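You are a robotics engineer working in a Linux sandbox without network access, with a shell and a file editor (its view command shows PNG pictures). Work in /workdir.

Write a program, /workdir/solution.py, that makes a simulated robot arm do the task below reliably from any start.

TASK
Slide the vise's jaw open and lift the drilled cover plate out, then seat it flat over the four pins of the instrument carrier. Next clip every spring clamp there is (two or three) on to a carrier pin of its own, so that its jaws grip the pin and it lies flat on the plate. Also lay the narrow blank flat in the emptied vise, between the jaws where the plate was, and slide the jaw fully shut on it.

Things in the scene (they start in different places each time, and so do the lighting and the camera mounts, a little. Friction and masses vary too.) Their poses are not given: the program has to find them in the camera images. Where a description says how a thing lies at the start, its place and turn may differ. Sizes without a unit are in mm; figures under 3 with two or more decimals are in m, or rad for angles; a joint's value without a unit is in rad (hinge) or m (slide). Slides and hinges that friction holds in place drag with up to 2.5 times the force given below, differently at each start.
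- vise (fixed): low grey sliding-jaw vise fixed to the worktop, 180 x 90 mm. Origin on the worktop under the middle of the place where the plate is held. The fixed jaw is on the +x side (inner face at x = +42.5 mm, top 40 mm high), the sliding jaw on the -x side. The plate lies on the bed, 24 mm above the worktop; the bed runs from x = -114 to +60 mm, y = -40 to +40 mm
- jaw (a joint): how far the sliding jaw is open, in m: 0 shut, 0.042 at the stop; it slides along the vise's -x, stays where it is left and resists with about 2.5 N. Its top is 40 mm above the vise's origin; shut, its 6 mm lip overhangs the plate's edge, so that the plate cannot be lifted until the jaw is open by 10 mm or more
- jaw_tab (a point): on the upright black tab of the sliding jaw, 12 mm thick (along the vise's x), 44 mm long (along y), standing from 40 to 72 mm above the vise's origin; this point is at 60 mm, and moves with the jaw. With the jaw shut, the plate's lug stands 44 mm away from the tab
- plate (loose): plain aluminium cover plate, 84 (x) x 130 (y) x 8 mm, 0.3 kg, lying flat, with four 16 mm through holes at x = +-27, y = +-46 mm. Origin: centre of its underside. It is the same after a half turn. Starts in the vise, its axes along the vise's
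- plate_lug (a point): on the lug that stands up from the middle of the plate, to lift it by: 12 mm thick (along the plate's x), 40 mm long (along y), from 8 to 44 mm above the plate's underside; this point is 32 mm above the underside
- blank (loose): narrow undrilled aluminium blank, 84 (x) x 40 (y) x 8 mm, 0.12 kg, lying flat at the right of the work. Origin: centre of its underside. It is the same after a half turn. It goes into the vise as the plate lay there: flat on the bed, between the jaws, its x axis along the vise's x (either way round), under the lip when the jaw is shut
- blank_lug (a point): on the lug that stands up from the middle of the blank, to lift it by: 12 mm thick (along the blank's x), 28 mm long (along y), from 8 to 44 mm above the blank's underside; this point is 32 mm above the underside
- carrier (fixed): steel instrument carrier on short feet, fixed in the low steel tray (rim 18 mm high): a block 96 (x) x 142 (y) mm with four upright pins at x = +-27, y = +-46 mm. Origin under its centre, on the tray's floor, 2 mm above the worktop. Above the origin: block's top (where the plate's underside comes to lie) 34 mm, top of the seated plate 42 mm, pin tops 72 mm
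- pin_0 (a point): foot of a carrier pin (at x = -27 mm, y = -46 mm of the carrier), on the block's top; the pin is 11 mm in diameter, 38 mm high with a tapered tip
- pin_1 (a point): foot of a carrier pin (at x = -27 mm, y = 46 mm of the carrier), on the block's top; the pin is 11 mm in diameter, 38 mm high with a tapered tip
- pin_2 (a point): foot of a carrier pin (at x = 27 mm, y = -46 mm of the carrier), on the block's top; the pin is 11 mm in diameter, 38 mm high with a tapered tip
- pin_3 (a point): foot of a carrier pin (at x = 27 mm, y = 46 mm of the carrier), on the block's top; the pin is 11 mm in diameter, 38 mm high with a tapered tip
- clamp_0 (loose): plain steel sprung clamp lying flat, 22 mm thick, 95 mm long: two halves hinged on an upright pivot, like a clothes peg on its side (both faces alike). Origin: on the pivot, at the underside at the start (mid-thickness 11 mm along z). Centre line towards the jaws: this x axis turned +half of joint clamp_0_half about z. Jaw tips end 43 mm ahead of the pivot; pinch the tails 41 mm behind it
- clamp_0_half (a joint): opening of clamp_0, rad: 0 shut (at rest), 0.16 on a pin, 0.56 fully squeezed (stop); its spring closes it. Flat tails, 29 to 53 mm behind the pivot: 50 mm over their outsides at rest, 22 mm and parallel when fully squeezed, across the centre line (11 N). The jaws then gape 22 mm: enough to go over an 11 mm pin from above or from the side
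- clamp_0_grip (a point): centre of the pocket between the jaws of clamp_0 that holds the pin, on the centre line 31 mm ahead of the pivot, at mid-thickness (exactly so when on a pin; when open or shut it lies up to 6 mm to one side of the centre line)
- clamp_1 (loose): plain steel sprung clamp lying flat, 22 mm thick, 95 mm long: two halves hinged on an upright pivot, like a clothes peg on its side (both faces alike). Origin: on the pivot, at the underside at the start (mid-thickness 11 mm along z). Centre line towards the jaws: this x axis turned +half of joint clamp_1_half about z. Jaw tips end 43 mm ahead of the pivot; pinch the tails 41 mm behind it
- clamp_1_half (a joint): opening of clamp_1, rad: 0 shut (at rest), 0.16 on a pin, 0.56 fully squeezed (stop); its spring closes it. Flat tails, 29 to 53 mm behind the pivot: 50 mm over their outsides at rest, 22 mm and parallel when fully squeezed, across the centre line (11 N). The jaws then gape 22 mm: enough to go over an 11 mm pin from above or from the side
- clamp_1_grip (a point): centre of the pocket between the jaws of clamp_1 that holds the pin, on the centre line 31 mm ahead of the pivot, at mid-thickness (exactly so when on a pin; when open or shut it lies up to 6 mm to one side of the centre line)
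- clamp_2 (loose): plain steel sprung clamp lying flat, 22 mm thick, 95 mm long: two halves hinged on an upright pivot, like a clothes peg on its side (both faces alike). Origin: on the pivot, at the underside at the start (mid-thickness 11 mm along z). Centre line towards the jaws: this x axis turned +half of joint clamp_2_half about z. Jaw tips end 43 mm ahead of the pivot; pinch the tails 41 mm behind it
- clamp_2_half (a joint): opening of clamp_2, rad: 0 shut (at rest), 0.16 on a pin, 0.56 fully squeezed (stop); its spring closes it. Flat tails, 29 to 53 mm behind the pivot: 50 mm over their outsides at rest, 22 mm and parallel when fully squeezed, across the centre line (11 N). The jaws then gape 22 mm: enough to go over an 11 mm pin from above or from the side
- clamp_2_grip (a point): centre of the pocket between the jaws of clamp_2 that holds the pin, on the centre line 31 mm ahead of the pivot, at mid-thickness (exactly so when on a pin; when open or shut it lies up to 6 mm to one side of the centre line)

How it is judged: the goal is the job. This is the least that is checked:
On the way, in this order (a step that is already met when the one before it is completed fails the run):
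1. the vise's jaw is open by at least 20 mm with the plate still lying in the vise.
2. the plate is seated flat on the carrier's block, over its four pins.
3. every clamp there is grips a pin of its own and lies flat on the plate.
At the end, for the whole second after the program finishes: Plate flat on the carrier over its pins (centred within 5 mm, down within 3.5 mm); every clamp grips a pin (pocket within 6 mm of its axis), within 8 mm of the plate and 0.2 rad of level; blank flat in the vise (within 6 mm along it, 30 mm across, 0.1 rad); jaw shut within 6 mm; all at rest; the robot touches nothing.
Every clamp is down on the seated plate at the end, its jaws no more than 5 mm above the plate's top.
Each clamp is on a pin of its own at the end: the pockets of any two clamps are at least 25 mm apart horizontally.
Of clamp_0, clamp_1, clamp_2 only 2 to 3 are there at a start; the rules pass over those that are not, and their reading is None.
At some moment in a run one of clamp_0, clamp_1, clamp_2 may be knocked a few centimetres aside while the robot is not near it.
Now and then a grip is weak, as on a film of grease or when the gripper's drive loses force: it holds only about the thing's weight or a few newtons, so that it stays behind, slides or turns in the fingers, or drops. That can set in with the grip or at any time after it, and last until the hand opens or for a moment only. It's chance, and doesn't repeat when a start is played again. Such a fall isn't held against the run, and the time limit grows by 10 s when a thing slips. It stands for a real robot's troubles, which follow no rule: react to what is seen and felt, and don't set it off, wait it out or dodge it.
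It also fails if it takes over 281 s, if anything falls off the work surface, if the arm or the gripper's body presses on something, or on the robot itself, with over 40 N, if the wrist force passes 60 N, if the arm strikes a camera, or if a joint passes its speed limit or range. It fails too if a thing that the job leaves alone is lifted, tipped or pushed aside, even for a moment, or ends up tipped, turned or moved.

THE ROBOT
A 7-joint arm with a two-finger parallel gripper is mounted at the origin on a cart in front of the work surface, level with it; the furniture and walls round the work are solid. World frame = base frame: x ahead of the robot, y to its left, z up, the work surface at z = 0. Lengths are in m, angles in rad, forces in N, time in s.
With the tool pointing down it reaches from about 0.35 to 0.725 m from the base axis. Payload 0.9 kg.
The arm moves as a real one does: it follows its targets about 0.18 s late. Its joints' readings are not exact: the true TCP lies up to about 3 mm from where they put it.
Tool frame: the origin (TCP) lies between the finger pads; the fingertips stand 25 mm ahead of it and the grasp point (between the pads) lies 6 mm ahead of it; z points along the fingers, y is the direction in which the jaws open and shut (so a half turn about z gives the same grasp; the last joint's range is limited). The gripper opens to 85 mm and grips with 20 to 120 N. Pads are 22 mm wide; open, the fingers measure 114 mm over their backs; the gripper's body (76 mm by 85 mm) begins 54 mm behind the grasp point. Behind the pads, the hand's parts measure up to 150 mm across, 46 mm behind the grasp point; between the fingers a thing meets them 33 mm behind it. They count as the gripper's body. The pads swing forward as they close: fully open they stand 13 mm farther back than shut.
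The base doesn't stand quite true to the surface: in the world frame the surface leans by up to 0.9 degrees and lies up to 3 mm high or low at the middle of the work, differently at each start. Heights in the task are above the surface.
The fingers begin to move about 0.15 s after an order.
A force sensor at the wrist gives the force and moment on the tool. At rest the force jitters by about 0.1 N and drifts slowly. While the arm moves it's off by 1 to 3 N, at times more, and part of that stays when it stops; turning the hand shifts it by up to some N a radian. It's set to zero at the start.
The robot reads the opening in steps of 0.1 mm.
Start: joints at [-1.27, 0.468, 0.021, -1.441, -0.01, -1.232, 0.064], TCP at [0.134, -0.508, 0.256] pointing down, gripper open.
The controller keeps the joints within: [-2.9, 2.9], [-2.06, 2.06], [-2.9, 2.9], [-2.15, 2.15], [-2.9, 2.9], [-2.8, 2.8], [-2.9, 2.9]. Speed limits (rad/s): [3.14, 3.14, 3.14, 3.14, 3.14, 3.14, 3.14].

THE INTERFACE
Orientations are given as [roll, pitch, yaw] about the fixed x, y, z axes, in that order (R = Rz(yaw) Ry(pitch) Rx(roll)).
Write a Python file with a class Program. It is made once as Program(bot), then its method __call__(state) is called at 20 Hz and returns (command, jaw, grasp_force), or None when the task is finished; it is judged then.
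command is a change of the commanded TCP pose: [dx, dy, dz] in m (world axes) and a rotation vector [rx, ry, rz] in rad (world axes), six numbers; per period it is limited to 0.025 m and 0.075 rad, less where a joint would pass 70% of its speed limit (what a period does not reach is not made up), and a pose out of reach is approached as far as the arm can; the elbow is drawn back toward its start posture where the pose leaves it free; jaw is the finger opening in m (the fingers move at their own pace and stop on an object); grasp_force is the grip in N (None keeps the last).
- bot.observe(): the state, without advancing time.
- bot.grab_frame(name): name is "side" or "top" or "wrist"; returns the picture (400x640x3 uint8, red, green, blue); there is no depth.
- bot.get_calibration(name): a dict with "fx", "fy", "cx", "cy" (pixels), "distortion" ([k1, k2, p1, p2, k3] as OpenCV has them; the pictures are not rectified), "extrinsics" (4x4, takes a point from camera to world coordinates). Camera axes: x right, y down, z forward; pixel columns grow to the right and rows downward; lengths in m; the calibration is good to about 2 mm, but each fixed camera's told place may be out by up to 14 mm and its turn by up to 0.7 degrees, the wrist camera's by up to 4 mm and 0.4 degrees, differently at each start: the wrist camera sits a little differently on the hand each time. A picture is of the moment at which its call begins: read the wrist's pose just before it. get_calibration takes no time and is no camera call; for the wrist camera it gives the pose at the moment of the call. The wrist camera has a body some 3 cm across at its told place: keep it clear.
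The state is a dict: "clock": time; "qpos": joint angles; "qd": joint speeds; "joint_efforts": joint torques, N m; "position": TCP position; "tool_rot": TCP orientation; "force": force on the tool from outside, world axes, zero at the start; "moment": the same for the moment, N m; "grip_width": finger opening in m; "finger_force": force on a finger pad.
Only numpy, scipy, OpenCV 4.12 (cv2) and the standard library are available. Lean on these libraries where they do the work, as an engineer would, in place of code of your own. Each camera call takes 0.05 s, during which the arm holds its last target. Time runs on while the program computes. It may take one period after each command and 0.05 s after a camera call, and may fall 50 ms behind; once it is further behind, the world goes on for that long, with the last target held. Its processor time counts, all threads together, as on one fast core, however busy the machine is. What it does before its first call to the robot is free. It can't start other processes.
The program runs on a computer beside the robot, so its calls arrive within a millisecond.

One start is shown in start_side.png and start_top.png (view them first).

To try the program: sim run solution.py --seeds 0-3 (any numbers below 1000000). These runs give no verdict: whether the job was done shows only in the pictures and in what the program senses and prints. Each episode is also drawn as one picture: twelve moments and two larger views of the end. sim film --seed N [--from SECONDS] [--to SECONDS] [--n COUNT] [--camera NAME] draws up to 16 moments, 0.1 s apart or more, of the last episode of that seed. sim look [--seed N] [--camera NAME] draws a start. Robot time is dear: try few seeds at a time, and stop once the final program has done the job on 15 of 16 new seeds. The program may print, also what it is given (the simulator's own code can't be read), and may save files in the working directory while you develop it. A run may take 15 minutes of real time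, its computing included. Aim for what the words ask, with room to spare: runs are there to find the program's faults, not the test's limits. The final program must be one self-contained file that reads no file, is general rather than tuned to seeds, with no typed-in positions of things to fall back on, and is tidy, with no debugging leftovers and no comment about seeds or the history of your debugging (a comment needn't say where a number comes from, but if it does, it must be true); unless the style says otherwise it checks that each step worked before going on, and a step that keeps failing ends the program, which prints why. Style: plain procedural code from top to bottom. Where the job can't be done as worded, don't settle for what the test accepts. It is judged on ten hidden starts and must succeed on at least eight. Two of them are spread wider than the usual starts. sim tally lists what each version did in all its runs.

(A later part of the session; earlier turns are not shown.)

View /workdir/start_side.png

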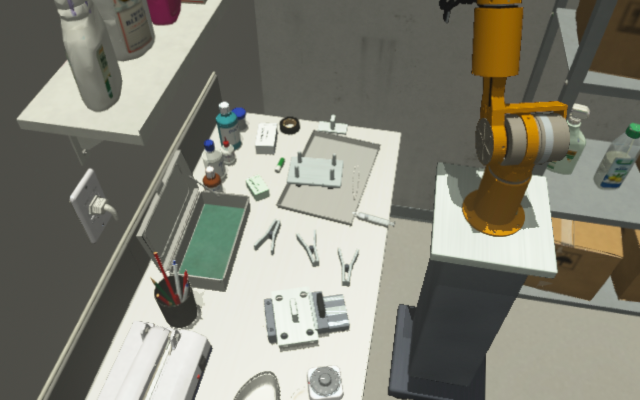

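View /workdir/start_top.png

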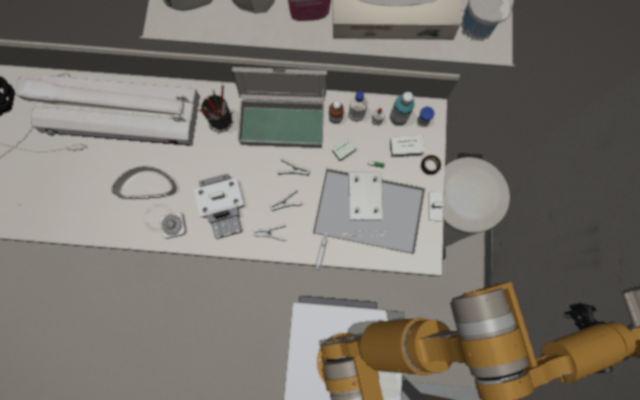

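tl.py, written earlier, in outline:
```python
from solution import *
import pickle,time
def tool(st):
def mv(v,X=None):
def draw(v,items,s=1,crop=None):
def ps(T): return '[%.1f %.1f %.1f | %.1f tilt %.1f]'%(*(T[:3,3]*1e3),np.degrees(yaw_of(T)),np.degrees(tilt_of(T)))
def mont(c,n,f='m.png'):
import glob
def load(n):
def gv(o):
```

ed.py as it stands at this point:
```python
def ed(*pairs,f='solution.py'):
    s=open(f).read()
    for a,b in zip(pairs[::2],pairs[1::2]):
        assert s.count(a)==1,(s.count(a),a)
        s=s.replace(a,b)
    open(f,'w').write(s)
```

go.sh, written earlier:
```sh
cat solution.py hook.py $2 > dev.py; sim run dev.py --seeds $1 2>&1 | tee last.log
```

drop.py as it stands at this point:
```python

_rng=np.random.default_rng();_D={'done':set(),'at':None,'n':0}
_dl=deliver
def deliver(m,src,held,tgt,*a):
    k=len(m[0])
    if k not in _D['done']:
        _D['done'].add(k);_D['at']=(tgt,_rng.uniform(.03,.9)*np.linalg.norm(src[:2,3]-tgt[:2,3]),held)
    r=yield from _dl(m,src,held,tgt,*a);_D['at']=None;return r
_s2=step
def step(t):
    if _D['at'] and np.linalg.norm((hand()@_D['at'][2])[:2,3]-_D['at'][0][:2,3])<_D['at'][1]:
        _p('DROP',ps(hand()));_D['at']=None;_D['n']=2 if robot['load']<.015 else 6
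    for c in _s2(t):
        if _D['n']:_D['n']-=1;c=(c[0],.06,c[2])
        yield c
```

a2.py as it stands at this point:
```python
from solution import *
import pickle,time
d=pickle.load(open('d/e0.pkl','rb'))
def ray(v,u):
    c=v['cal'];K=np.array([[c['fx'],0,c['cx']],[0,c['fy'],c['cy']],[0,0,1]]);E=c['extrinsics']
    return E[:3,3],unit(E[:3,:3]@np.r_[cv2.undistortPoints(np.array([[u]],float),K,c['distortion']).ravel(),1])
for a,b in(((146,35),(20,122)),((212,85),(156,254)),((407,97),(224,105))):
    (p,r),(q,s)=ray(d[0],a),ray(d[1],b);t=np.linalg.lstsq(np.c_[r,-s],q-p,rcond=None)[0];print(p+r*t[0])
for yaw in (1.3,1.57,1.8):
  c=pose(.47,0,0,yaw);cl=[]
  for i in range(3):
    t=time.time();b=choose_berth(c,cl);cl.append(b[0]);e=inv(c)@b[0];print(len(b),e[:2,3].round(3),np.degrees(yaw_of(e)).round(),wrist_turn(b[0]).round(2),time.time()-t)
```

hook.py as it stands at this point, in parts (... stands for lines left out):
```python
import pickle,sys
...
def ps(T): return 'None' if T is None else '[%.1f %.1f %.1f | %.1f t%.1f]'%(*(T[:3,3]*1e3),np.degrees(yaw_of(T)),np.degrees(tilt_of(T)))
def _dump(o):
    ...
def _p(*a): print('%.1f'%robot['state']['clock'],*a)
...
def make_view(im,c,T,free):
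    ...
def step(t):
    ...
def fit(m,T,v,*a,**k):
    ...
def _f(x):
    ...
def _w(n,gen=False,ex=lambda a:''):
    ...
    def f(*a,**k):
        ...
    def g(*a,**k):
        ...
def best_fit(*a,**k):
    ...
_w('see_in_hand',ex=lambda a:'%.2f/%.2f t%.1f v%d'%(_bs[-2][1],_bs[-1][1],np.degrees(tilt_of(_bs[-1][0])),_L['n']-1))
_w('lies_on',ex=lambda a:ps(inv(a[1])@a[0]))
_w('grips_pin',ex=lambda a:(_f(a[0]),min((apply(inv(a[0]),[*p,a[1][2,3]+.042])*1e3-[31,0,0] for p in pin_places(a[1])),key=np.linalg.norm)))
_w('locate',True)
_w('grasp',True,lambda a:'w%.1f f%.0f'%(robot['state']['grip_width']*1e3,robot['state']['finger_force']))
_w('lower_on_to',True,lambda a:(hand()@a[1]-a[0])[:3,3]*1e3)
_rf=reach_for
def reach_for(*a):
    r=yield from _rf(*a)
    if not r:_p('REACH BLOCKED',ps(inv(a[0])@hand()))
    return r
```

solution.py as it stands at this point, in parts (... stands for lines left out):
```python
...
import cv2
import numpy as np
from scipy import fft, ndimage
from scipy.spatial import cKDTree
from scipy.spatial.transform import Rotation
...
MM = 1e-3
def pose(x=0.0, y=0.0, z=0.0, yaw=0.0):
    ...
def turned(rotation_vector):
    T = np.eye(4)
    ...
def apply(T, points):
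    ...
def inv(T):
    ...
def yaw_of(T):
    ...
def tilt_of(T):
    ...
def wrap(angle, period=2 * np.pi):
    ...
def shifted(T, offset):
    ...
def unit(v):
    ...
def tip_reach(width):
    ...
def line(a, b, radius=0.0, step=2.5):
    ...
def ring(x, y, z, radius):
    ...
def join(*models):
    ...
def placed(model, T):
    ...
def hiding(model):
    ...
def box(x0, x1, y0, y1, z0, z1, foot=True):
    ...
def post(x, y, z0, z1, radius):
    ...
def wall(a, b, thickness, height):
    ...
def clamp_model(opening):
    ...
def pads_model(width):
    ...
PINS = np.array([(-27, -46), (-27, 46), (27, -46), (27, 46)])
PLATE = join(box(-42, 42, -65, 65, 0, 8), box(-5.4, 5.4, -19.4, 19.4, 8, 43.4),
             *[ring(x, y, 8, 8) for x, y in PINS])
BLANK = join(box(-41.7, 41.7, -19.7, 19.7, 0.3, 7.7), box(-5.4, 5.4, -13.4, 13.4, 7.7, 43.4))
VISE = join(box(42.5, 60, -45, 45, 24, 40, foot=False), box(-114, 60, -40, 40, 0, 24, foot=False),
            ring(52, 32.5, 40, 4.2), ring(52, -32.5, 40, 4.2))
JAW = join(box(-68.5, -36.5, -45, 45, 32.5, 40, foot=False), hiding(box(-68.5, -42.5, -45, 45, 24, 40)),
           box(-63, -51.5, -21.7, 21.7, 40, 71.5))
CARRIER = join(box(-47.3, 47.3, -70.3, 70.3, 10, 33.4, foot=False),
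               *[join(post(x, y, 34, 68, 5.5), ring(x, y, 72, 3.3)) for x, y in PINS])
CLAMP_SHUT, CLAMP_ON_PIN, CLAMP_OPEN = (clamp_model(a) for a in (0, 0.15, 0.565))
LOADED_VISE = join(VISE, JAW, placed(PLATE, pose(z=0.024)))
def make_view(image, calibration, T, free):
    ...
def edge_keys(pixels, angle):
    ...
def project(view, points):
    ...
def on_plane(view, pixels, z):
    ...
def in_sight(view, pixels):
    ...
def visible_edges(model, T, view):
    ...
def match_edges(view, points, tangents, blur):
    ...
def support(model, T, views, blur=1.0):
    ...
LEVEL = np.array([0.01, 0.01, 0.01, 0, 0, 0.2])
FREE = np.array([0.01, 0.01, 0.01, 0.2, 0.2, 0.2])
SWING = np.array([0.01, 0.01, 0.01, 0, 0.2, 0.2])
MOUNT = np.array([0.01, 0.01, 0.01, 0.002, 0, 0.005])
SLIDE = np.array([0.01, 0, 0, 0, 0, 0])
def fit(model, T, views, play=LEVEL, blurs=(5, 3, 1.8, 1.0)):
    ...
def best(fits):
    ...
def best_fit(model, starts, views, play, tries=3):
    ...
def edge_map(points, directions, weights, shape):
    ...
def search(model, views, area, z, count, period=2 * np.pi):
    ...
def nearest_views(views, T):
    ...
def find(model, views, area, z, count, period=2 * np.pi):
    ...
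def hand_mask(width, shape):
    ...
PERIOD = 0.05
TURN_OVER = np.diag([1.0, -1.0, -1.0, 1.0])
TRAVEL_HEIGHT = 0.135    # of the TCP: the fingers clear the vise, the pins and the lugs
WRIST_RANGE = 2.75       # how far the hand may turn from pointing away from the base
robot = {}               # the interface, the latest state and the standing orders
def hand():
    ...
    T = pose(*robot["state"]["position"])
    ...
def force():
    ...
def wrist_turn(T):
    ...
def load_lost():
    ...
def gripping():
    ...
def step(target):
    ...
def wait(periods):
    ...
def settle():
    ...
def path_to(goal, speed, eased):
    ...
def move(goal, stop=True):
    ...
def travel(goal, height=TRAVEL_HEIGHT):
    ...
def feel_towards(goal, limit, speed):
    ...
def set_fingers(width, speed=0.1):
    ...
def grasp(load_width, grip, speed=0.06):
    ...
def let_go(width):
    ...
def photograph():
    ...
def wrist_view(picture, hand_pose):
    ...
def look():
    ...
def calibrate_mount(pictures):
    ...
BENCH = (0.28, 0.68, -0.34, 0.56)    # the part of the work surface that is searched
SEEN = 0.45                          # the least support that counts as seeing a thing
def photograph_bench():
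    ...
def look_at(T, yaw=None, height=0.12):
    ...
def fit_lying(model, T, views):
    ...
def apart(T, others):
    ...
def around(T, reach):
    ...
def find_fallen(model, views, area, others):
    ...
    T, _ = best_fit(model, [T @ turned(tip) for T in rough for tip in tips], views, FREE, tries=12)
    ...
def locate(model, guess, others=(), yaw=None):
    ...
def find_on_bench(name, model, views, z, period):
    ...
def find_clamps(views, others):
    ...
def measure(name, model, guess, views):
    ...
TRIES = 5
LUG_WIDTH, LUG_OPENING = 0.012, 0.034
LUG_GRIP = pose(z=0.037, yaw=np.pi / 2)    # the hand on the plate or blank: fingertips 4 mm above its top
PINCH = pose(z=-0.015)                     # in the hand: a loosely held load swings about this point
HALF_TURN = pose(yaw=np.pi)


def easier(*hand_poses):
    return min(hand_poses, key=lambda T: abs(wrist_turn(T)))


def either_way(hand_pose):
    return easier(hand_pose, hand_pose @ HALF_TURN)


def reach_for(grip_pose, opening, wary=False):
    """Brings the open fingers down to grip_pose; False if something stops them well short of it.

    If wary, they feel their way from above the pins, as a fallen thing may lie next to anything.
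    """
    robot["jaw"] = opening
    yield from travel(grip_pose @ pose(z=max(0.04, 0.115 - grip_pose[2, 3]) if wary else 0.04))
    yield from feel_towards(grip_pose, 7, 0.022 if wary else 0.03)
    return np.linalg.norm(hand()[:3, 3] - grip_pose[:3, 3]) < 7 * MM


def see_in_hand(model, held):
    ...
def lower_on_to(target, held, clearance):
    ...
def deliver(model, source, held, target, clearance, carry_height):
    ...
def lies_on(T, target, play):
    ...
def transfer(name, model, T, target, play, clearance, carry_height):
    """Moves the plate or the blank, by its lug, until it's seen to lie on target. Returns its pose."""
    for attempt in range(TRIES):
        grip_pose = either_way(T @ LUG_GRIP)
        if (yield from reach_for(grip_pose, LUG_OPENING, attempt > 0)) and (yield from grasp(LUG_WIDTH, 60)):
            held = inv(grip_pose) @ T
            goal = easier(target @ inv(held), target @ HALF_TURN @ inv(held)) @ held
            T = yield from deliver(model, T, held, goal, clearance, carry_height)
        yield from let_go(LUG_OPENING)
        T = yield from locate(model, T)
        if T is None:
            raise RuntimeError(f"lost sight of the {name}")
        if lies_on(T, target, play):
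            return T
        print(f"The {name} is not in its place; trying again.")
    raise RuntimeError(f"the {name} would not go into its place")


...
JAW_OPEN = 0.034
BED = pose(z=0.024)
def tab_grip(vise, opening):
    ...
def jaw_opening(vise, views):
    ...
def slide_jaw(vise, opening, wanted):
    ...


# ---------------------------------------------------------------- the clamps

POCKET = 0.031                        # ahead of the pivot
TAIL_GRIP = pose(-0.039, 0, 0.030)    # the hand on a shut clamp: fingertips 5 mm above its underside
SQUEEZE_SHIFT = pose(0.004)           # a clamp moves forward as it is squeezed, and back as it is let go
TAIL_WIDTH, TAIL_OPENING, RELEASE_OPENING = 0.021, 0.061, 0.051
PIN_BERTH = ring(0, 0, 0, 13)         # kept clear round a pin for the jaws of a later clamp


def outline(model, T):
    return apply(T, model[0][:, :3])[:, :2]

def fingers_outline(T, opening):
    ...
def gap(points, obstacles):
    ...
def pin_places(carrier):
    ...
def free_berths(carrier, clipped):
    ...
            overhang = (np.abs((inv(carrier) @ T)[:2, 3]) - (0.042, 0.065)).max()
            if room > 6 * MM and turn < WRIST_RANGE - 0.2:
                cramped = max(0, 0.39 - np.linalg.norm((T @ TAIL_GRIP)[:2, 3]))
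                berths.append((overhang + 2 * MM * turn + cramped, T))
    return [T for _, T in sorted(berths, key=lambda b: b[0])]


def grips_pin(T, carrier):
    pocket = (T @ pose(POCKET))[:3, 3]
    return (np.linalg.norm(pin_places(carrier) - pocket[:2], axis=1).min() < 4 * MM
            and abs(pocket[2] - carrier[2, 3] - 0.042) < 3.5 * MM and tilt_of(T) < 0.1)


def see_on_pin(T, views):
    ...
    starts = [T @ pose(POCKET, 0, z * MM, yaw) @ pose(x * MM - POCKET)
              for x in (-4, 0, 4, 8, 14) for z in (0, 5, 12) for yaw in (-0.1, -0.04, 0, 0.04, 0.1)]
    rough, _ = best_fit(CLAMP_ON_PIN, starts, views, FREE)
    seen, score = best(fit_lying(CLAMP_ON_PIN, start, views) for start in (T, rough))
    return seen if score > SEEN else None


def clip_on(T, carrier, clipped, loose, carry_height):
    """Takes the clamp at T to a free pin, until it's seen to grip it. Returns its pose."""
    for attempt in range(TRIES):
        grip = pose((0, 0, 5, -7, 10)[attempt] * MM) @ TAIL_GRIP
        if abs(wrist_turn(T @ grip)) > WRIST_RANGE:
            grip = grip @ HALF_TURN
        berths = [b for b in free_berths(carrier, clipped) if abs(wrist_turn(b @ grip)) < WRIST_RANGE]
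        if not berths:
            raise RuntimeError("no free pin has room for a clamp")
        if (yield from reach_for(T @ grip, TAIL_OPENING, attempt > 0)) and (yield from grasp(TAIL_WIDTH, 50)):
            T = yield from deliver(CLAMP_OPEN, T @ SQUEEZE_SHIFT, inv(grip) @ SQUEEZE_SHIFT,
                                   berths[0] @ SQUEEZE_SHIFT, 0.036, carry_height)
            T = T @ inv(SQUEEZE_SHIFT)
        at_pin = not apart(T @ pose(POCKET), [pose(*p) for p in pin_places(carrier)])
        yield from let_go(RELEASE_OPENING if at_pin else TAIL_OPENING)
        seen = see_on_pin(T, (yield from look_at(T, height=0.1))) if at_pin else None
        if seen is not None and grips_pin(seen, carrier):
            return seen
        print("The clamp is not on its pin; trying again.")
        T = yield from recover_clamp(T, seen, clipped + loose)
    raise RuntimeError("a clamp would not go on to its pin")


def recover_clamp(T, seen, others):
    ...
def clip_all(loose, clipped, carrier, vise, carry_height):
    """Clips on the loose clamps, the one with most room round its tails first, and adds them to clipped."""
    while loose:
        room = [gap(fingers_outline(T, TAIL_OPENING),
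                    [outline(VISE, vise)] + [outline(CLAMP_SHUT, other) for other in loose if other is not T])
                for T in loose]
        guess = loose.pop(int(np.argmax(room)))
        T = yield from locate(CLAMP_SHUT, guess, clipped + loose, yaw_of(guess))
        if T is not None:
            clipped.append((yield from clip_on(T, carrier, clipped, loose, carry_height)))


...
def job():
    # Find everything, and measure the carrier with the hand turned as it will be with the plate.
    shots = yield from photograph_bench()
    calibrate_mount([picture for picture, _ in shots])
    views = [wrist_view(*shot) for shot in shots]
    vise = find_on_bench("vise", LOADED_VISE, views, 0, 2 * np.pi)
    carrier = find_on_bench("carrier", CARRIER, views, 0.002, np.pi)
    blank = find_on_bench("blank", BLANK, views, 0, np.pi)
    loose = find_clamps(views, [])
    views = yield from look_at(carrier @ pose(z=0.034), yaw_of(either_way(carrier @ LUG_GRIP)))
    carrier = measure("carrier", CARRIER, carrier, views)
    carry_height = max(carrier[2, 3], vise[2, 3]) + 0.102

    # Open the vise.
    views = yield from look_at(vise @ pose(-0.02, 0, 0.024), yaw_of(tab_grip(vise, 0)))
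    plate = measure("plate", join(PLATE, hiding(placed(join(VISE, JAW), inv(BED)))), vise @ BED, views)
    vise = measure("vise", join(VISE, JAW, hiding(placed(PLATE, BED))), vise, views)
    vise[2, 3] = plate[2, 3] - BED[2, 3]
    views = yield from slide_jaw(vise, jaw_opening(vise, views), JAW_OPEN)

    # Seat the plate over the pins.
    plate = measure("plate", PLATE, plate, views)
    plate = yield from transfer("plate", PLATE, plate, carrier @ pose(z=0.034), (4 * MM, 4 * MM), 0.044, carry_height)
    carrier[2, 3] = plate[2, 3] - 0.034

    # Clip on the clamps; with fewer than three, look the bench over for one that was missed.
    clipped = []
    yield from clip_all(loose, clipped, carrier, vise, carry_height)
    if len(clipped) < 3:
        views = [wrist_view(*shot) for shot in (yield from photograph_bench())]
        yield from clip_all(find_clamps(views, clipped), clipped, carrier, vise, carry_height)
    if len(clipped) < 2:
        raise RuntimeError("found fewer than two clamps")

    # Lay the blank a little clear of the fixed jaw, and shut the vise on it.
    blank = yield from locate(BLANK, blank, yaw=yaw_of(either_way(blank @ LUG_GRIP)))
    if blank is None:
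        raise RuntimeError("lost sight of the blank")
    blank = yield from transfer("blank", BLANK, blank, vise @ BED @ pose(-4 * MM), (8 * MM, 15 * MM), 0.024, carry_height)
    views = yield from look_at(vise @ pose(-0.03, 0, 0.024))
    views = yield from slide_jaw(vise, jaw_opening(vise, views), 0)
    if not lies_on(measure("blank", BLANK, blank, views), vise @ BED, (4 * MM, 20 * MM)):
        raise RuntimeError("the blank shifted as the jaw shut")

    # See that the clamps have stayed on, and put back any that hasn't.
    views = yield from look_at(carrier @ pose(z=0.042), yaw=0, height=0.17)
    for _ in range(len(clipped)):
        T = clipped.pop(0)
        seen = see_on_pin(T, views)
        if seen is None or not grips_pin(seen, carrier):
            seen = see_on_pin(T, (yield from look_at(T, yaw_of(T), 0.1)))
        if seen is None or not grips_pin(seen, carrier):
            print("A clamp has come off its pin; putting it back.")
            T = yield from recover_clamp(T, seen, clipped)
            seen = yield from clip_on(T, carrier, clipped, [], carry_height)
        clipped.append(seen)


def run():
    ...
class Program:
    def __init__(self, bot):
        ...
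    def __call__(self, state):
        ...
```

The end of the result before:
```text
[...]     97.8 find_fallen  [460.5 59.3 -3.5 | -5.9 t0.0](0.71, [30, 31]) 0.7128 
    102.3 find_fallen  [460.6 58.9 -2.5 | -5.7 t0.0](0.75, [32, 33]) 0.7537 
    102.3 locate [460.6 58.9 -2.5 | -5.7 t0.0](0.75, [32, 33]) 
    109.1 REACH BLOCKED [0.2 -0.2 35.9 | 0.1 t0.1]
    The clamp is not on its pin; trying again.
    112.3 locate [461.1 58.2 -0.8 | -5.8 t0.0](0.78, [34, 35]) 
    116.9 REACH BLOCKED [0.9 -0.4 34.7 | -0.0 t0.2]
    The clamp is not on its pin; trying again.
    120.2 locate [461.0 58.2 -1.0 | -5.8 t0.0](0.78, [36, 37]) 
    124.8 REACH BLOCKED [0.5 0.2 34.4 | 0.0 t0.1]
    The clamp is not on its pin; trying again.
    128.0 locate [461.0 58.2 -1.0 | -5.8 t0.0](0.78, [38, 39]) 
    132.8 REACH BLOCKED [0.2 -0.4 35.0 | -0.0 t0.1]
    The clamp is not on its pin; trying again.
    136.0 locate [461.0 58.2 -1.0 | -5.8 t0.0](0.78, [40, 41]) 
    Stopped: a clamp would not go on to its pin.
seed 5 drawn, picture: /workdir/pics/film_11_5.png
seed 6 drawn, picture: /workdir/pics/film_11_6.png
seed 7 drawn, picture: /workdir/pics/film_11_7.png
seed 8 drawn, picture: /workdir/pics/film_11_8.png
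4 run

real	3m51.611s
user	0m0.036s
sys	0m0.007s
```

```bash
cd /workdir; python3 - <<'E'
from tl import *
c=[]
for n,ids in((59820,(17,28,30)),(39478,(15,17,19)),(65226,(15,17,19)),(44061,(17,30,33))):
    V,S=load(n);c+=[draw(gv(V[i]),[],1) for i in ids]
mont(c,3)
E
```

View /workdir/m.png

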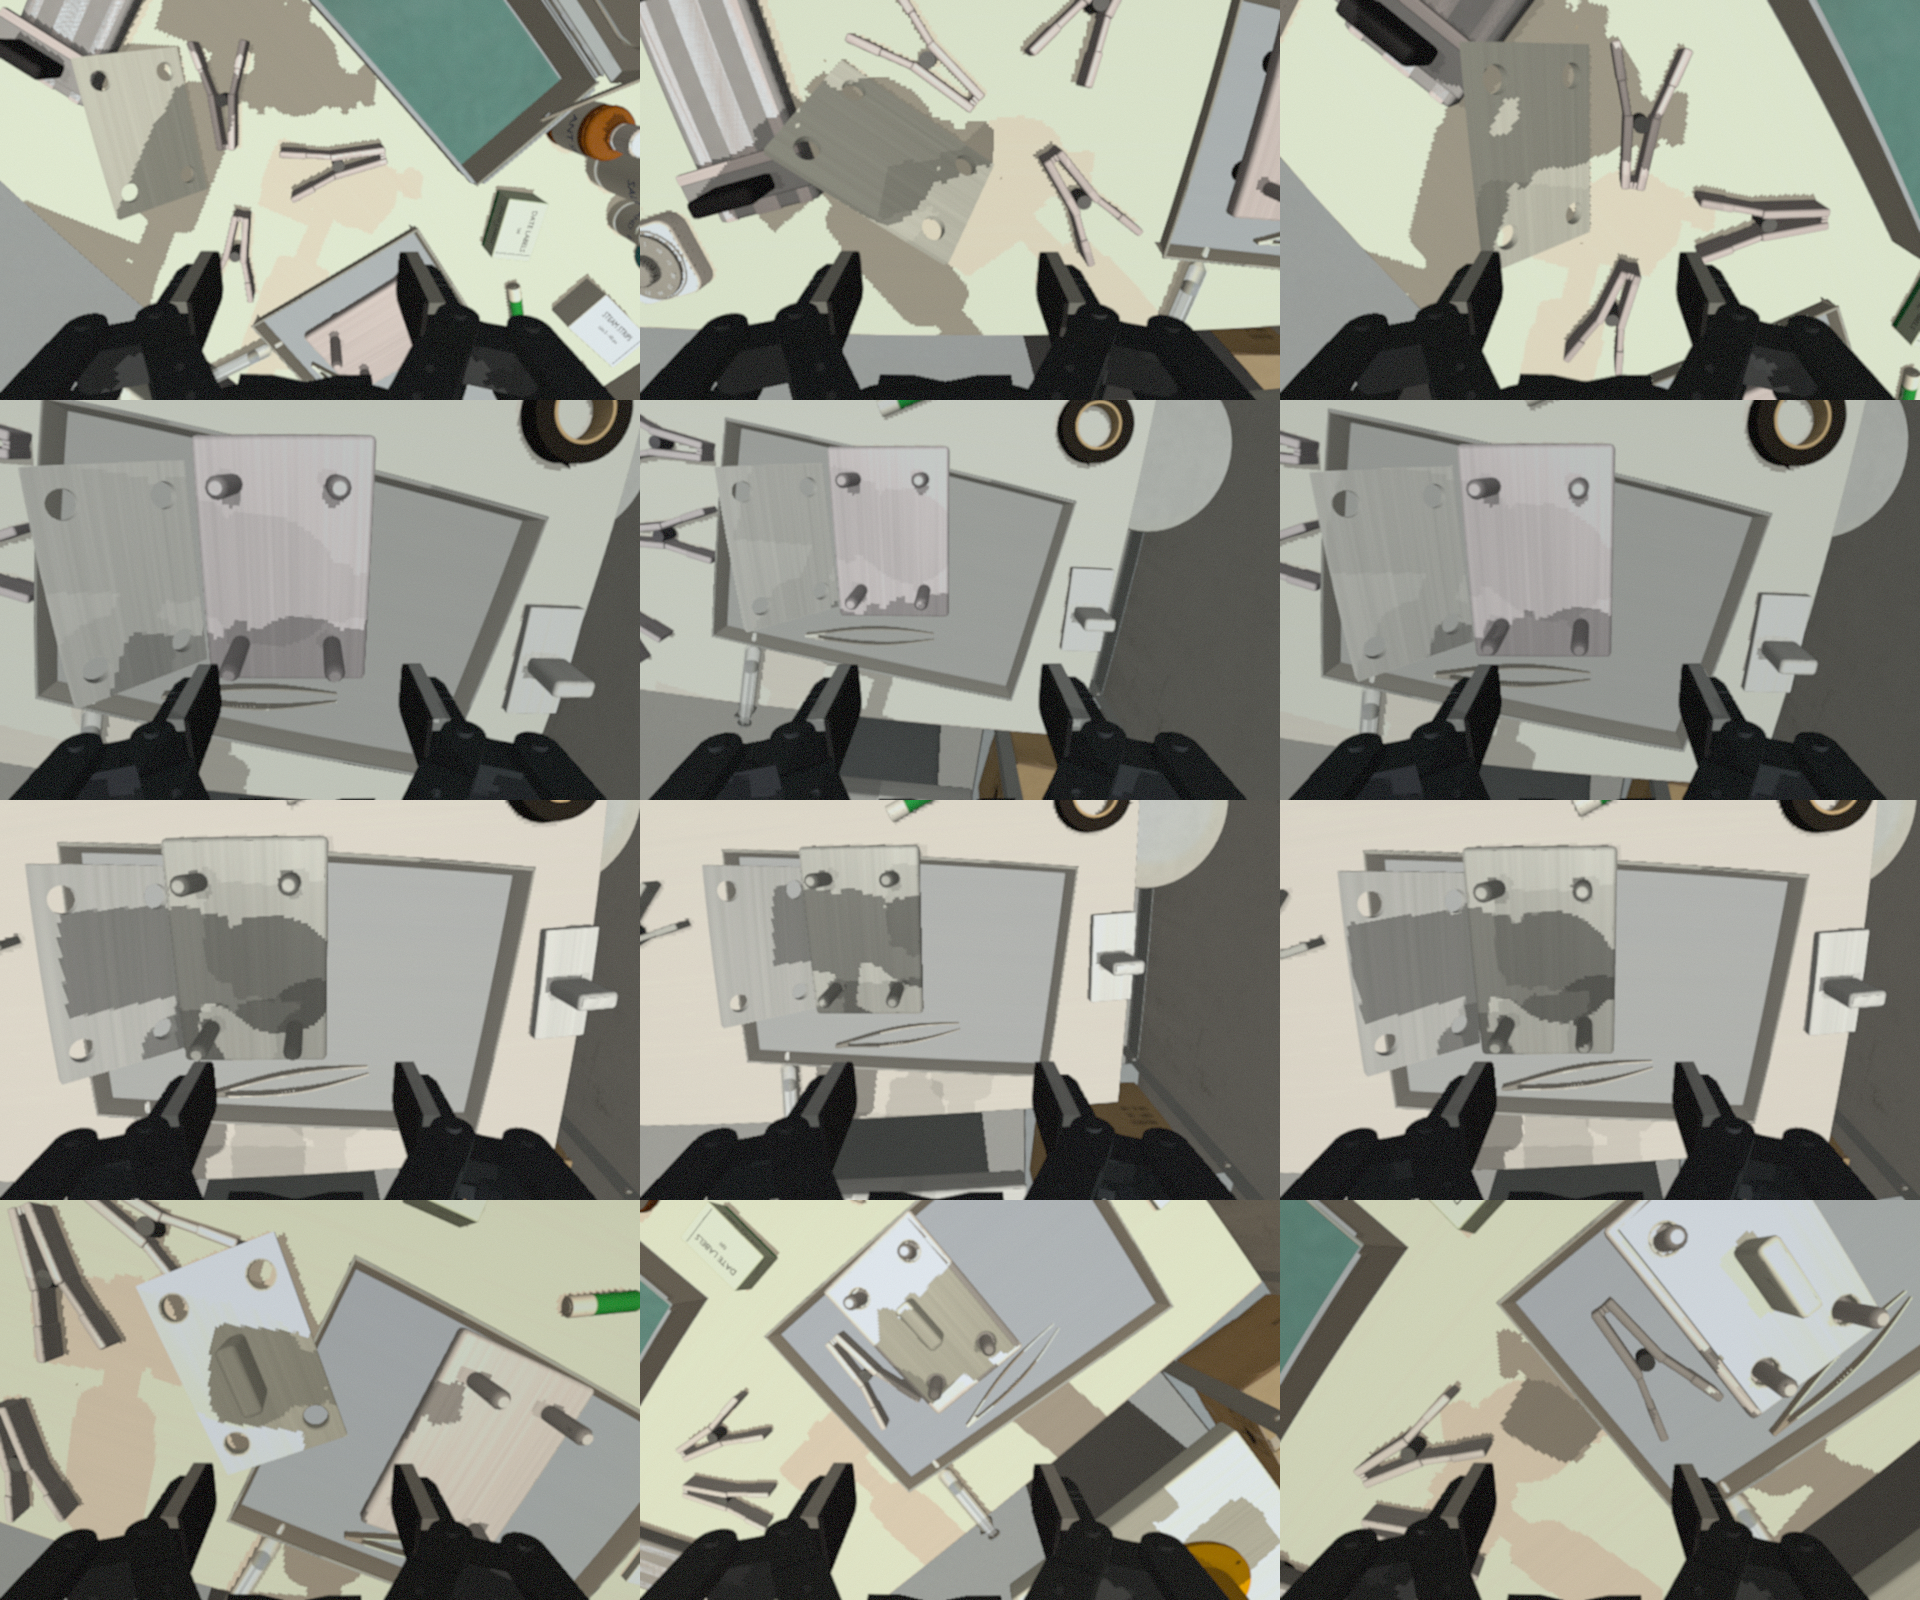

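```bash
cd /workdir; python3 - <<'E'
from ed import ed
ed('''def clip_on(T, carrier, clipped, loose, carry_height):''','''def fetch_out(T, vise, carry_height):
    """Lifts a clamp with no room at its tails by its jaws, on to the open vise's bed. Returns where it should be."""
    for x in (0.025, 0.038, 0.008):
        grip_pose = either_way(T @ pose(x, 0, TAIL_GRIP[2, 3]))
        if (yield from reach_for(grip_pose, LUG_OPENING, wary=True)) and (yield from grasp(TAIL_WIDTH, 50)):
            held, rest = inv(grip_pose) @ T, vise @ BED @ pose(-0.014, yaw=np.pi / 2)
            return (yield from deliver(CLAMP_SHUT, T, held, easier_goal(rest, held), 0.05, carry_height))
        yield from let_go(LUG_OPENING)
    return T


def clip_on(T, carrier, vise, clipped, loose, carry_height):''',
'''        grip = pose((0, 0, 5, -7, 10)[attempt] * MM) @ TAIL_GRIP
        if abs(wrist_turn(T @ grip)) > WRIST_RANGE:
            grip = grip @ HALF_TURN
''','''        grip = TAIL_GRIP if abs(wrist_turn(T @ TAIL_GRIP)) < WRIST_RANGE else TAIL_GRIP @ HALF_TURN
''',
'''        if (yield from reach_for(T @ grip, TAIL_OPENING, attempt > 0)) and (yield from grasp(TAIL_WIDTH, 50)):
''','''        reached = yield from reach_for(T @ grip, tail_opening(T, carrier), wary=attempt > 0)
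        if reached and (yield from grasp(TAIL_WIDTH, 50)):
''',
'''        at_pin = not apart(T @ pose(POCKET), [pose(*p) for p in pin_places(carrier)])
        yield from let_go(RELEASE_OPENING if at_pin else TAIL_OPENING)
''','''        elif not reached or attempt > 1:
            yield from let_go(tail_opening(T, carrier))
            T = yield from fetch_out(T, vise, carry_height)
        yield from let_go(tail_opening(T, carrier))
''','if at_pin else None','if at_pin(T, carrier) else None',
'def grips_pin(','''def at_pin(T, carrier):
    return not apart(T @ pose(POCKET), [pose(*p) for p in pin_places(carrier)])


def tail_opening(T, carrier):
    return RELEASE_OPENING if at_pin(T, carrier) else TAIL_OPENING


def grips_pin(''',
'0.021, 0.061, 0.051','0.021, 0.061, 0.055',
'(yield from clip_on(T, carrier, clipped,','(yield from clip_on(T, carrier, vise, clipped,',
'clip_on(T, carrier, clipped, [],','clip_on(T, carrier, vise, clipped, [],',
'''def easier(*hand_poses):
    return min(hand_poses, key=lambda T: abs(wrist_turn(T)))


def either_way(hand_pose):
    return easier(hand_pose, hand_pose @ HALF_TURN)
''','''def easier_goal(target, held):
    """Of target and its half turn, the one that asks less of the wrist."""
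    return min((target, target @ HALF_TURN), key=lambda T: abs(wrist_turn(T @ inv(held))))


def either_way(hand_pose):
    return easier_goal(hand_pose, pose())
''',
'''            goal = easier(target @ inv(held), target @ HALF_TURN @ inv(held)) @ held
            T = yield from deliver(model, T, held, goal, clearance''','''            T = yield from deliver(model, T, held, easier_goal(target, held), clearance''',
'grip_pose[:3, 3]) < 7 * MM','grip_pose[:3, 3]) < 5 * MM')
ed("if k not in _D['done']:","if k not in _D['done'] and m is not PLATE:",f='drop.py')
E
sed -i 's/choose_berth/free_berths/' a2.py; python3 a2.py | tail -9; time sh go.sh 5-8 drop.py | grep -v -e jaw_op -e find_on_b -e measure -e calibr
```

```text
114 [0.047 0.07 ] -129.0 -1.11 0.12141299247741699
76 [ 0.005 -0.068] 46.0 2.12 0.1175999641418457
50 [-0.049 -0.024] -44.0 0.64 0.09944653511047363
112 [ 0.049 -0.024] -135.0 -0.88 0.11756134033203125
82 [-0.049 -0.024] -45.0 0.88 0.11525726318359375
52 [0.052 0.064] -145.0 -1.09 0.09087491035461426
115 [ 0.048 -0.023] -133.0 -0.63 0.12319135665893555
82 [-0.048 -0.023] -48.0 1.04 0.11594200134277344
52 [-0.046  0.071] -53.0 1.02 0.08759951591491699
seed 5: stopped at 59.17 s: the program stopped with an error, or used up its computing time (59.17 s, 9.62 s of it while the program computed)
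  peaks (forces smoothed over 0.04 s; joint_speed as a share of its limit): {'wrist_N': 19.25, 'joint_speed': 0.25}
  printed:
    Traceback (most recent call last):
      File "/workdir/dev.py", line 979, in __call__
        return next(self.commands, None)
      File "/workdir/dev.py", line 965, in run
        yield from job()
      File "/workdir/dev.py", line 932, in job
        yield from clip_all(loose, clipped, carrier, vise, carry_height)
      File "/workdir/dev.py", line 900, in clip_all
        clipped.append((yield from clip_on(T, carrier, vise, clipped, loose, carry_height)))
                        ^^^^^^^^^^^^^^^^^^^^^^^^^^^^^^^^^^^^^^^^^^^^^^^^^^^^^^^^^^^^^^^^^^
      File "/workdir/dev.py", line 865, in clip_on
        reached = yield from reach_for(T @ grip, tail_opening(T, carrier), wary=attempt > 0)
                             ~~~~~~~~~^^^^^^^^^^^^^^^^^^^^^^^^^^^^^^^^^^^^^^^^^^^^^^^^^^^^^^
    TypeError: reach_for() got an unexpected keyword argument 'wary'
    LOG d/r59820.pkl
    12.5 find_clamps  [397.4 192.4 -4.2 | 37.3 t0.0](0.7, [5, 6]) [496.1 305.3 -1.8 | -131.2 t0.0](0.66, [6, 7]) [533.3 194.4 -1.2 | -28.6 t0.0](0.65, [6, 4]) 
    32.3 grasp True w11.3 f39
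    42.3 grasp True w11.2 f60
    43.2 see_in_hand  [0.6 -0.1 -37.6 | -90.0 t0.0] 0.71/0.72 t0.3 v14
    47.0 see_in_hand  [0.5 -0.1 -37.2 | -90.1 t0.0] 0.68/0.68 t0.0 v15
    51.4 lower_on_to True [ 0.3 -0.6  2.7]
    55.0 locate [457.4 28.3 32.4 | -94.7 t0.0](0.65, [16, 17]) 
    55.0 lies_on  True [-0.7 -0.2 2.1 | -179.9 t0.0]
    59.1 locate [397.8 191.6 -1.8 | 37.1 t0.0](0.73, [18, 19]) 
seed 6: stopped at 59.20 s: the program stopped with an error, or used up its computing time (59.2 s, 9.3 s of it while the program computed)
  peaks (forces smoothed over 0.04 s; joint_speed as a share of its limit): {'wrist_N': 19.06, 'joint_speed': 0.25}
  printed:
    Traceback (most recent call last):
      File "/workdir/dev.py", line 979, in __call__
        return next(self.commands, None)
      File "/workdir/dev.py", line 965, in run
        yield from job()
      File "/workdir/dev.py", line 932, in job
        yield from clip_all(loose, clipped, carrier, vise, carry_height)
      File "/workdir/dev.py", line 900, in clip_all
        clipped.append((yield from clip_on(T, carrier, vise, clipped, loose, carry_height)))
                        ^^^^^^^^^^^^^^^^^^^^^^^^^^^^^^^^^^^^^^^^^^^^^^^^^^^^^^^^^^^^^^^^^^
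      File "/workdir/dev.py", line 865, in clip_on
        reached = yield from reach_for(T @ grip, tail_opening(T, carrier), wary=attempt > 0)
                             ~~~~~~~~~^^^^^^^^^^^^^^^^^^^^^^^^^^^^^^^^^^^^^^^^^^^^^^^^^^^^^^
    TypeError: reach_for() got an unexpected keyword argument 'wary'
    LOG d/r39478.pkl
    12.4 find_clamps  [356.3 224.2 -1.5 | 44.0 t0.0](0.66, [5, 6]) [444.1 165.3 -0.4 | 94.7 t0.0](0.64, [5, 4]) [526.3 160.5 0.2 | -97.0 t0.0](0.62, [4, 5]) 
    32.1 grasp True w11.3 f39
    42.3 grasp True w11.2 f60
    43.2 see_in_hand  [0.8 0.2 -37.8 | -90.0 t0.0] 0.75/0.75 t0.1 v14
    46.9 see_in_hand  [0.8 0.1 -37.6 | -90.0 t0.0] 0.74/0.74 t0.3 v15
    51.3 lower_on_to True [ 0.4 -0.3  1.9]
    55.0 locate [468.1 -50.3 36.8 | -84.6 t0.0](0.58, [16, 17]) 
    55.0 lies_on  True [-0.4 -0.1 2.6 | -179.8 t0.0]
    59.1 locate [357.9 225.8 1.6 | 45.2 t0.0](0.75, [18, 19]) 
seed 7: stopped at 62.09 s: the program stopped with an error, or used up its computing time (62.09 s, 10.74 s of it while the program computed)
  peaks (forces smoothed over 0.04 s; joint_speed as a share of its limit): {'wrist_N': 20.51, 'joint_speed': 0.29}
  printed:
    Traceback (most recent call last):
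      File "/workdir/dev.py", line 979, in __call__
        return next(self.commands, None)
      File "/workdir/dev.py", line 965, in run
        yield from job()
      File "/workdir/dev.py", line 932, in job
        yield from clip_all(loose, clipped, carrier, vise, carry_height)
      File "/workdir/dev.py", line 900, in clip_all
        clipped.append((yield from clip_on(T, carrier, vise, clipped, loose, carry_height)))
                        ^^^^^^^^^^^^^^^^^^^^^^^^^^^^^^^^^^^^^^^^^^^^^^^^^^^^^^^^^^^^^^^^^^
      File "/workdir/dev.py", line 865, in clip_on
        reached = yield from reach_for(T @ grip, tail_opening(T, carrier), wary=attempt > 0)
                             ~~~~~~~~~^^^^^^^^^^^^^^^^^^^^^^^^^^^^^^^^^^^^^^^^^^^^^^^^^^^^^^
    TypeError: reach_for() got an unexpected keyword argument 'wary'
    LOG d/r65226.pkl
    12.5 find_clamps  [387.5 280.9 0.5 | 151.4 t0.0](0.68, [6, 5]) [487.1 207.4 2.7 | 117.7 t0.0](0.63, [5, 6]) 
    33.7 grasp True w11.3 f39
    43.7 grasp True w11.2 f60
    44.6 see_in_hand  [1.7 -0.0 -41.4 | -89.9 t0.0] 0.70/0.71 t0.7 v14
    48.5 see_in_hand  [1.8 -0.1 -41.5 | -90.0 t0.0] 0.70/0.72 t0.8 v15
    52.9 lower_on_to True [ 0.2 -0.6  1.2]
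    56.5 locate [468.7 -19.5 33.7 | -94.1 t0.0](0.66, [16, 17]) 
    56.5 lies_on  True [-0.5 0.3 0.6 | -179.9 t0.0]
    62.0 locate [487.1 206.9 1.6 | 117.2 t0.0](0.71, [18, 19]) 
seed 8: stopped at 65.18 s: the program stopped with an error, or used up its computing time (65.18 s, 14.17 s of it while the program computed)
  peaks (forces smoothed over 0.04 s; joint_speed as a share of its limit): {'wrist_N': 33.36, 'joint_speed': 0.24}
  printed:
    Traceback (most recent call last):
      File "/workdir/dev.py", line 979, in __call__
        return next(self.commands, None)
      File "/workdir/dev.py", line 965, in run
        yield from job()
      File "/workdir/dev.py", line 932, in job
        yield from clip_all(loose, clipped, carrier, vise, carry_height)
      File "/workdir/dev.py", line 900, in clip_all
        clipped.append((yield from clip_on(T, carrier, vise, clipped, loose, carry_height)))
                        ^^^^^^^^^^^^^^^^^^^^^^^^^^^^^^^^^^^^^^^^^^^^^^^^^^^^^^^^^^^^^^^^^^
      File "/workdir/dev.py", line 865, in clip_on
        reached = yield from reach_for(T @ grip, tail_opening(T, carrier), wary=attempt > 0)
                             ~~~~~~~~~^^^^^^^^^^^^^^^^^^^^^^^^^^^^^^^^^^^^^^^^^^^^^^^^^^^^^^
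    TypeError: reach_for() got an unexpected keyword argument 'wary'
    LOG d/r44061.pkl
    12.5 find_clamps  [344.0 280.2 -3.8 | 21.7 t0.0](0.66, [5, 6]) [479.7 270.1 -4.9 | 29.6 t0.0](0.61, [6, 5]) [527.6 208.5 -7.5 | 67.9 t0.0](0.6, [6, 5]) 
    37.5 grasp True w11.3 f39
    47.9 grasp True w11.2 f60
    48.8 see_in_hand  [0.8 -0.1 -38.1 | -90.0 t0.0] 0.69/0.70 t0.4 v14
    52.8 see_in_hand  [0.7 -0.2 -38.2 | -90.0 t0.0] 0.65/0.65 t0.2 v15
    57.2 lower_on_to True [ 0.1 -0.3  0.9]
    60.9 locate [458.6 -18.0 34.4 | -94.9 t0.0](0.65, [16, 17]) 
    60.9 lies_on  True [-0.4 -0.0 1.5 | 179.9 t0.0]
    65.1 locate [344.4 278.8 -1.8 | 22.1 t0.0](0.75, [18, 19]) 
seed 5 drawn, picture: /workdir/pics/film_15_5.png
seed 6 drawn, picture: /workdir/pics/film_15_6.png
seed 7 drawn, picture: /workdir/pics/film_15_7.png
seed 8 drawn, picture: /workdir/pics/film_15_8.png
4 run

real	1m58.862s
user	0m0.044s
sys	0m0.009s
```

```bash
cd /workdir; sed -i 's/def reach_for(\*a):/def reach_for(*a,**k):/; s/_rf(\*a)/_rf(*a,**k)/' hook.py; cat > a4.py <<'E'
from tl import *
D=[]
for n,T,z in((59820,P(457.2,29,-3.7,85.1),32.4),(39478,P(468,-49.9,.2,95.2),36.8),(65226,P(469,-19,-.9,85.9),33.7),(44061,P(458.6,-17.6,-1.2,85.3),34.4)):
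    V,S=load(n);D.append(([gv(V[8]),gv(V[9])],T,z-34))
f=np.linalg.norm(S[:,7:10],axis=1);t=S[f.argmax(),0];tr(S,t-.3,t+.4)
def t(nm,m):
    r=[fit(m,T,v,LEVEL,(3,2,1,1)) for v,T,z in D];print(nm,np.array([a[0][2,3]*1e3-d[2] for a,d in zip(r,D)]),np.array([a[1] for a in r]))
for a in (0,.7,1.4):t(('box',a),box(-48+a,48-a,-71+a,71-a,10,34-a,foot=False))
t('posts',join(*[post(x,y,34,66,5.5) for x,y in PINS]))
for r in(2.5,3.3,4,4.6):t(('ring',r),join(*[join(post(x,y,34,66,5.5),ring(x,y,72,r)) for x,y in PINS]))
for a in (.5,1):
  for zt in (33.4,32.5,31.5):
    for zr,r in((72,3.3),(71,3.6),(70,3.6)):t((a,zt,zr),join(box(-48+a,48-a,-71+a,71-a,10,zt,foot=False),*[join(post(x,y,34,68,5.5),ring(x,y,zr,r)) for x,y in PINS]))
mont([draw(D[i][0][0],[(CARRIER,D[i][1])],3)[:900,500:1500] for i in(0,1)],2)
E
python3 a4.py
```

View /workdir/m.png

```text
56.83 [457.9 -17.7  74. ] [-0.1  0.3 -4.6] [ 2.1 -0.4 -2.7] [11.2 58.3  0. ]
56.88 [457.9 -17.7  73.1] [-0.1  0.3 -4.6] [ 1.6 -0.4 -2.5] [11.2 58.3  0. ]
56.92 [457.9 -17.7  72.2] [-0.1  0.3 -4.6] [ 1.7 -0.3 -2.6] [11.2 58.3  0. ]
56.98 [458.  -17.6  72. ] [-0.1  0.2 -0. ] [-4.3  3.3 21.7] [11.2 61.8  0. ]
57.02 [458.  -17.6  72. ] [-0.1  0.2  0. ] [-6.9  3.9 27.9] [11.2 62.6  0. ]
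57.08 [458.  -17.6  72. ] [-0.1  0.2  0. ] [-9.2  4.7 32.6] [11.2 63.3  0. ]
57.12 [458.  -17.6  72. ] [-0.1  0.2  0. ] [-8.   4.5 30.7] [11.2 63.4  0. ]
57.17 [458.  -17.6  72. ] [-0.1  0.2  0. ] [-7.   3.6 25.2] [11.2 62.5  0. ]
57.23 [458.  -17.6  72. ] [-0.1  0.2  0. ] [-6.3  3.4 22.9] [11.2 62.2 14.1]
57.27 [458.  -17.6  72. ] [-0.1  0.2  0. ] [-5.8  3.2 21.5] [11.2 62.  16.9]
57.33 [458.  -17.6  72. ] [-0.1  0.2  0. ] [-5.5  3.2 20.6] [11.2 61.9 19.8]
57.38 [458.  -17.6  72. ] [-0.1  0.2  0. ] [-5.3  3.1 19.9] [11.2 61.8 22.6]
57.42 [458.1 -17.6  71.8] [-0.   0.2 -0.1] [ 2.6 -0.2  0.8] [13.9  0.  25.5]
57.48 [457.9 -17.7  71.6] [ 0.2  0.2 -0.3] [ 1.7 -0.3  0.1] [16.7  0.  28.3]
('box', 0) [-5.04 -5.49 -2.22 -4.36] [0.75 0.71 0.79 0.75]
('box', 0.7) [-2.16 -2.96 -2.22 -1.56] [0.74 0.71 0.77 0.7 ]
('box', 1.4) [ 0.52 -0.18  1.98  1.1 ] [0.8  0.78 0.69 0.74]
posts [-2.1 -2.6 -0.6 -1.6] [0.83 0.87 0.8  0.85]
('ring', 2.5) [-0.9  -1.79 -0.28 -1.17] [0.76 0.78 0.72 0.78]
('ring', 3.3) [ 0.09 -0.02  0.75  0.14] [0.76 0.81 0.73 0.79]
('ring', 4) [2.72 1.48 2.84 1.87] [0.65 0.73 0.65 0.71]
('ring', 4.6) [2.82 2.93 3.84 3.39] [0.64 0.67 0.61 0.66]
(0.5, 33.4, 72) [-2.59 -2.59 -0.71 -2.15] [0.66 0.62 0.65 0.72]
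(0.5, 33.4, 71) [-2.65 -2.96 -0.93 -2.33] [0.65 0.6  0.63 0.69]
(0.5, 33.4, 70) [-2.68 -3.03 -0.82 -2.28] [0.65 0.6  0.61 0.69]
(0.5, 32.5, 72) [-1.71 -1.41  0.14 -1.23] [0.67 0.63 0.65 0.73]
(0.5, 32.5, 71) [-1.7  -1.55 -0.19 -1.36] [0.66 0.61 0.64 0.69]
(0.5, 32.5, 70) [-1.75 -2.09 -0.14 -1.43] [0.65 0.6  0.63 0.69]
(0.5, 31.5, 72) [-0.79 -0.83  1.08 -0.31] [0.68 0.64 0.66 0.73]
(0.5, 31.5, 71) [-0.7  -0.58  0.79 -0.12] [0.67 0.62 0.65 0.7 ]
(0.5, 31.5, 70) [-0.7  -0.51  0.69 -0.36] [0.66 0.61 0.64 0.69]
(1, 33.4, 72) [-1.39 -2.01  0.15 -0.78] [0.72 0.7  0.67 0.73]
(1, 33.4, 71) [-1.38 -1.98  0.17 -0.87] [0.7  0.67 0.65 0.69]
(1, 33.4, 70) [-1.44 -2.43  0.19 -0.98] [0.69 0.67 0.64 0.69]
(1, 32.5, 72) [-0.58 -1.29  0.93  0.04] [0.73 0.71 0.67 0.74]
(1, 32.5, 71) [-0.45 -0.88  1.04  0.23] [0.7  0.68 0.66 0.7 ]
(1, 32.5, 70) [-0.49 -1.14  1.08  0.  ] [0.69 0.67 0.65 0.69]
(1, 31.5, 72) [ 0.3  -0.76  1.84  0.89] [0.72 0.71 0.66 0.73]
(1, 31.5, 71) [ 0.49 -0.02  1.98  1.21] [0.71 0.69 0.66 0.71]
(1, 31.5, 70) [0.55 0.13 2.04 1.22] [0.7  0.68 0.66 0.7 ]
```

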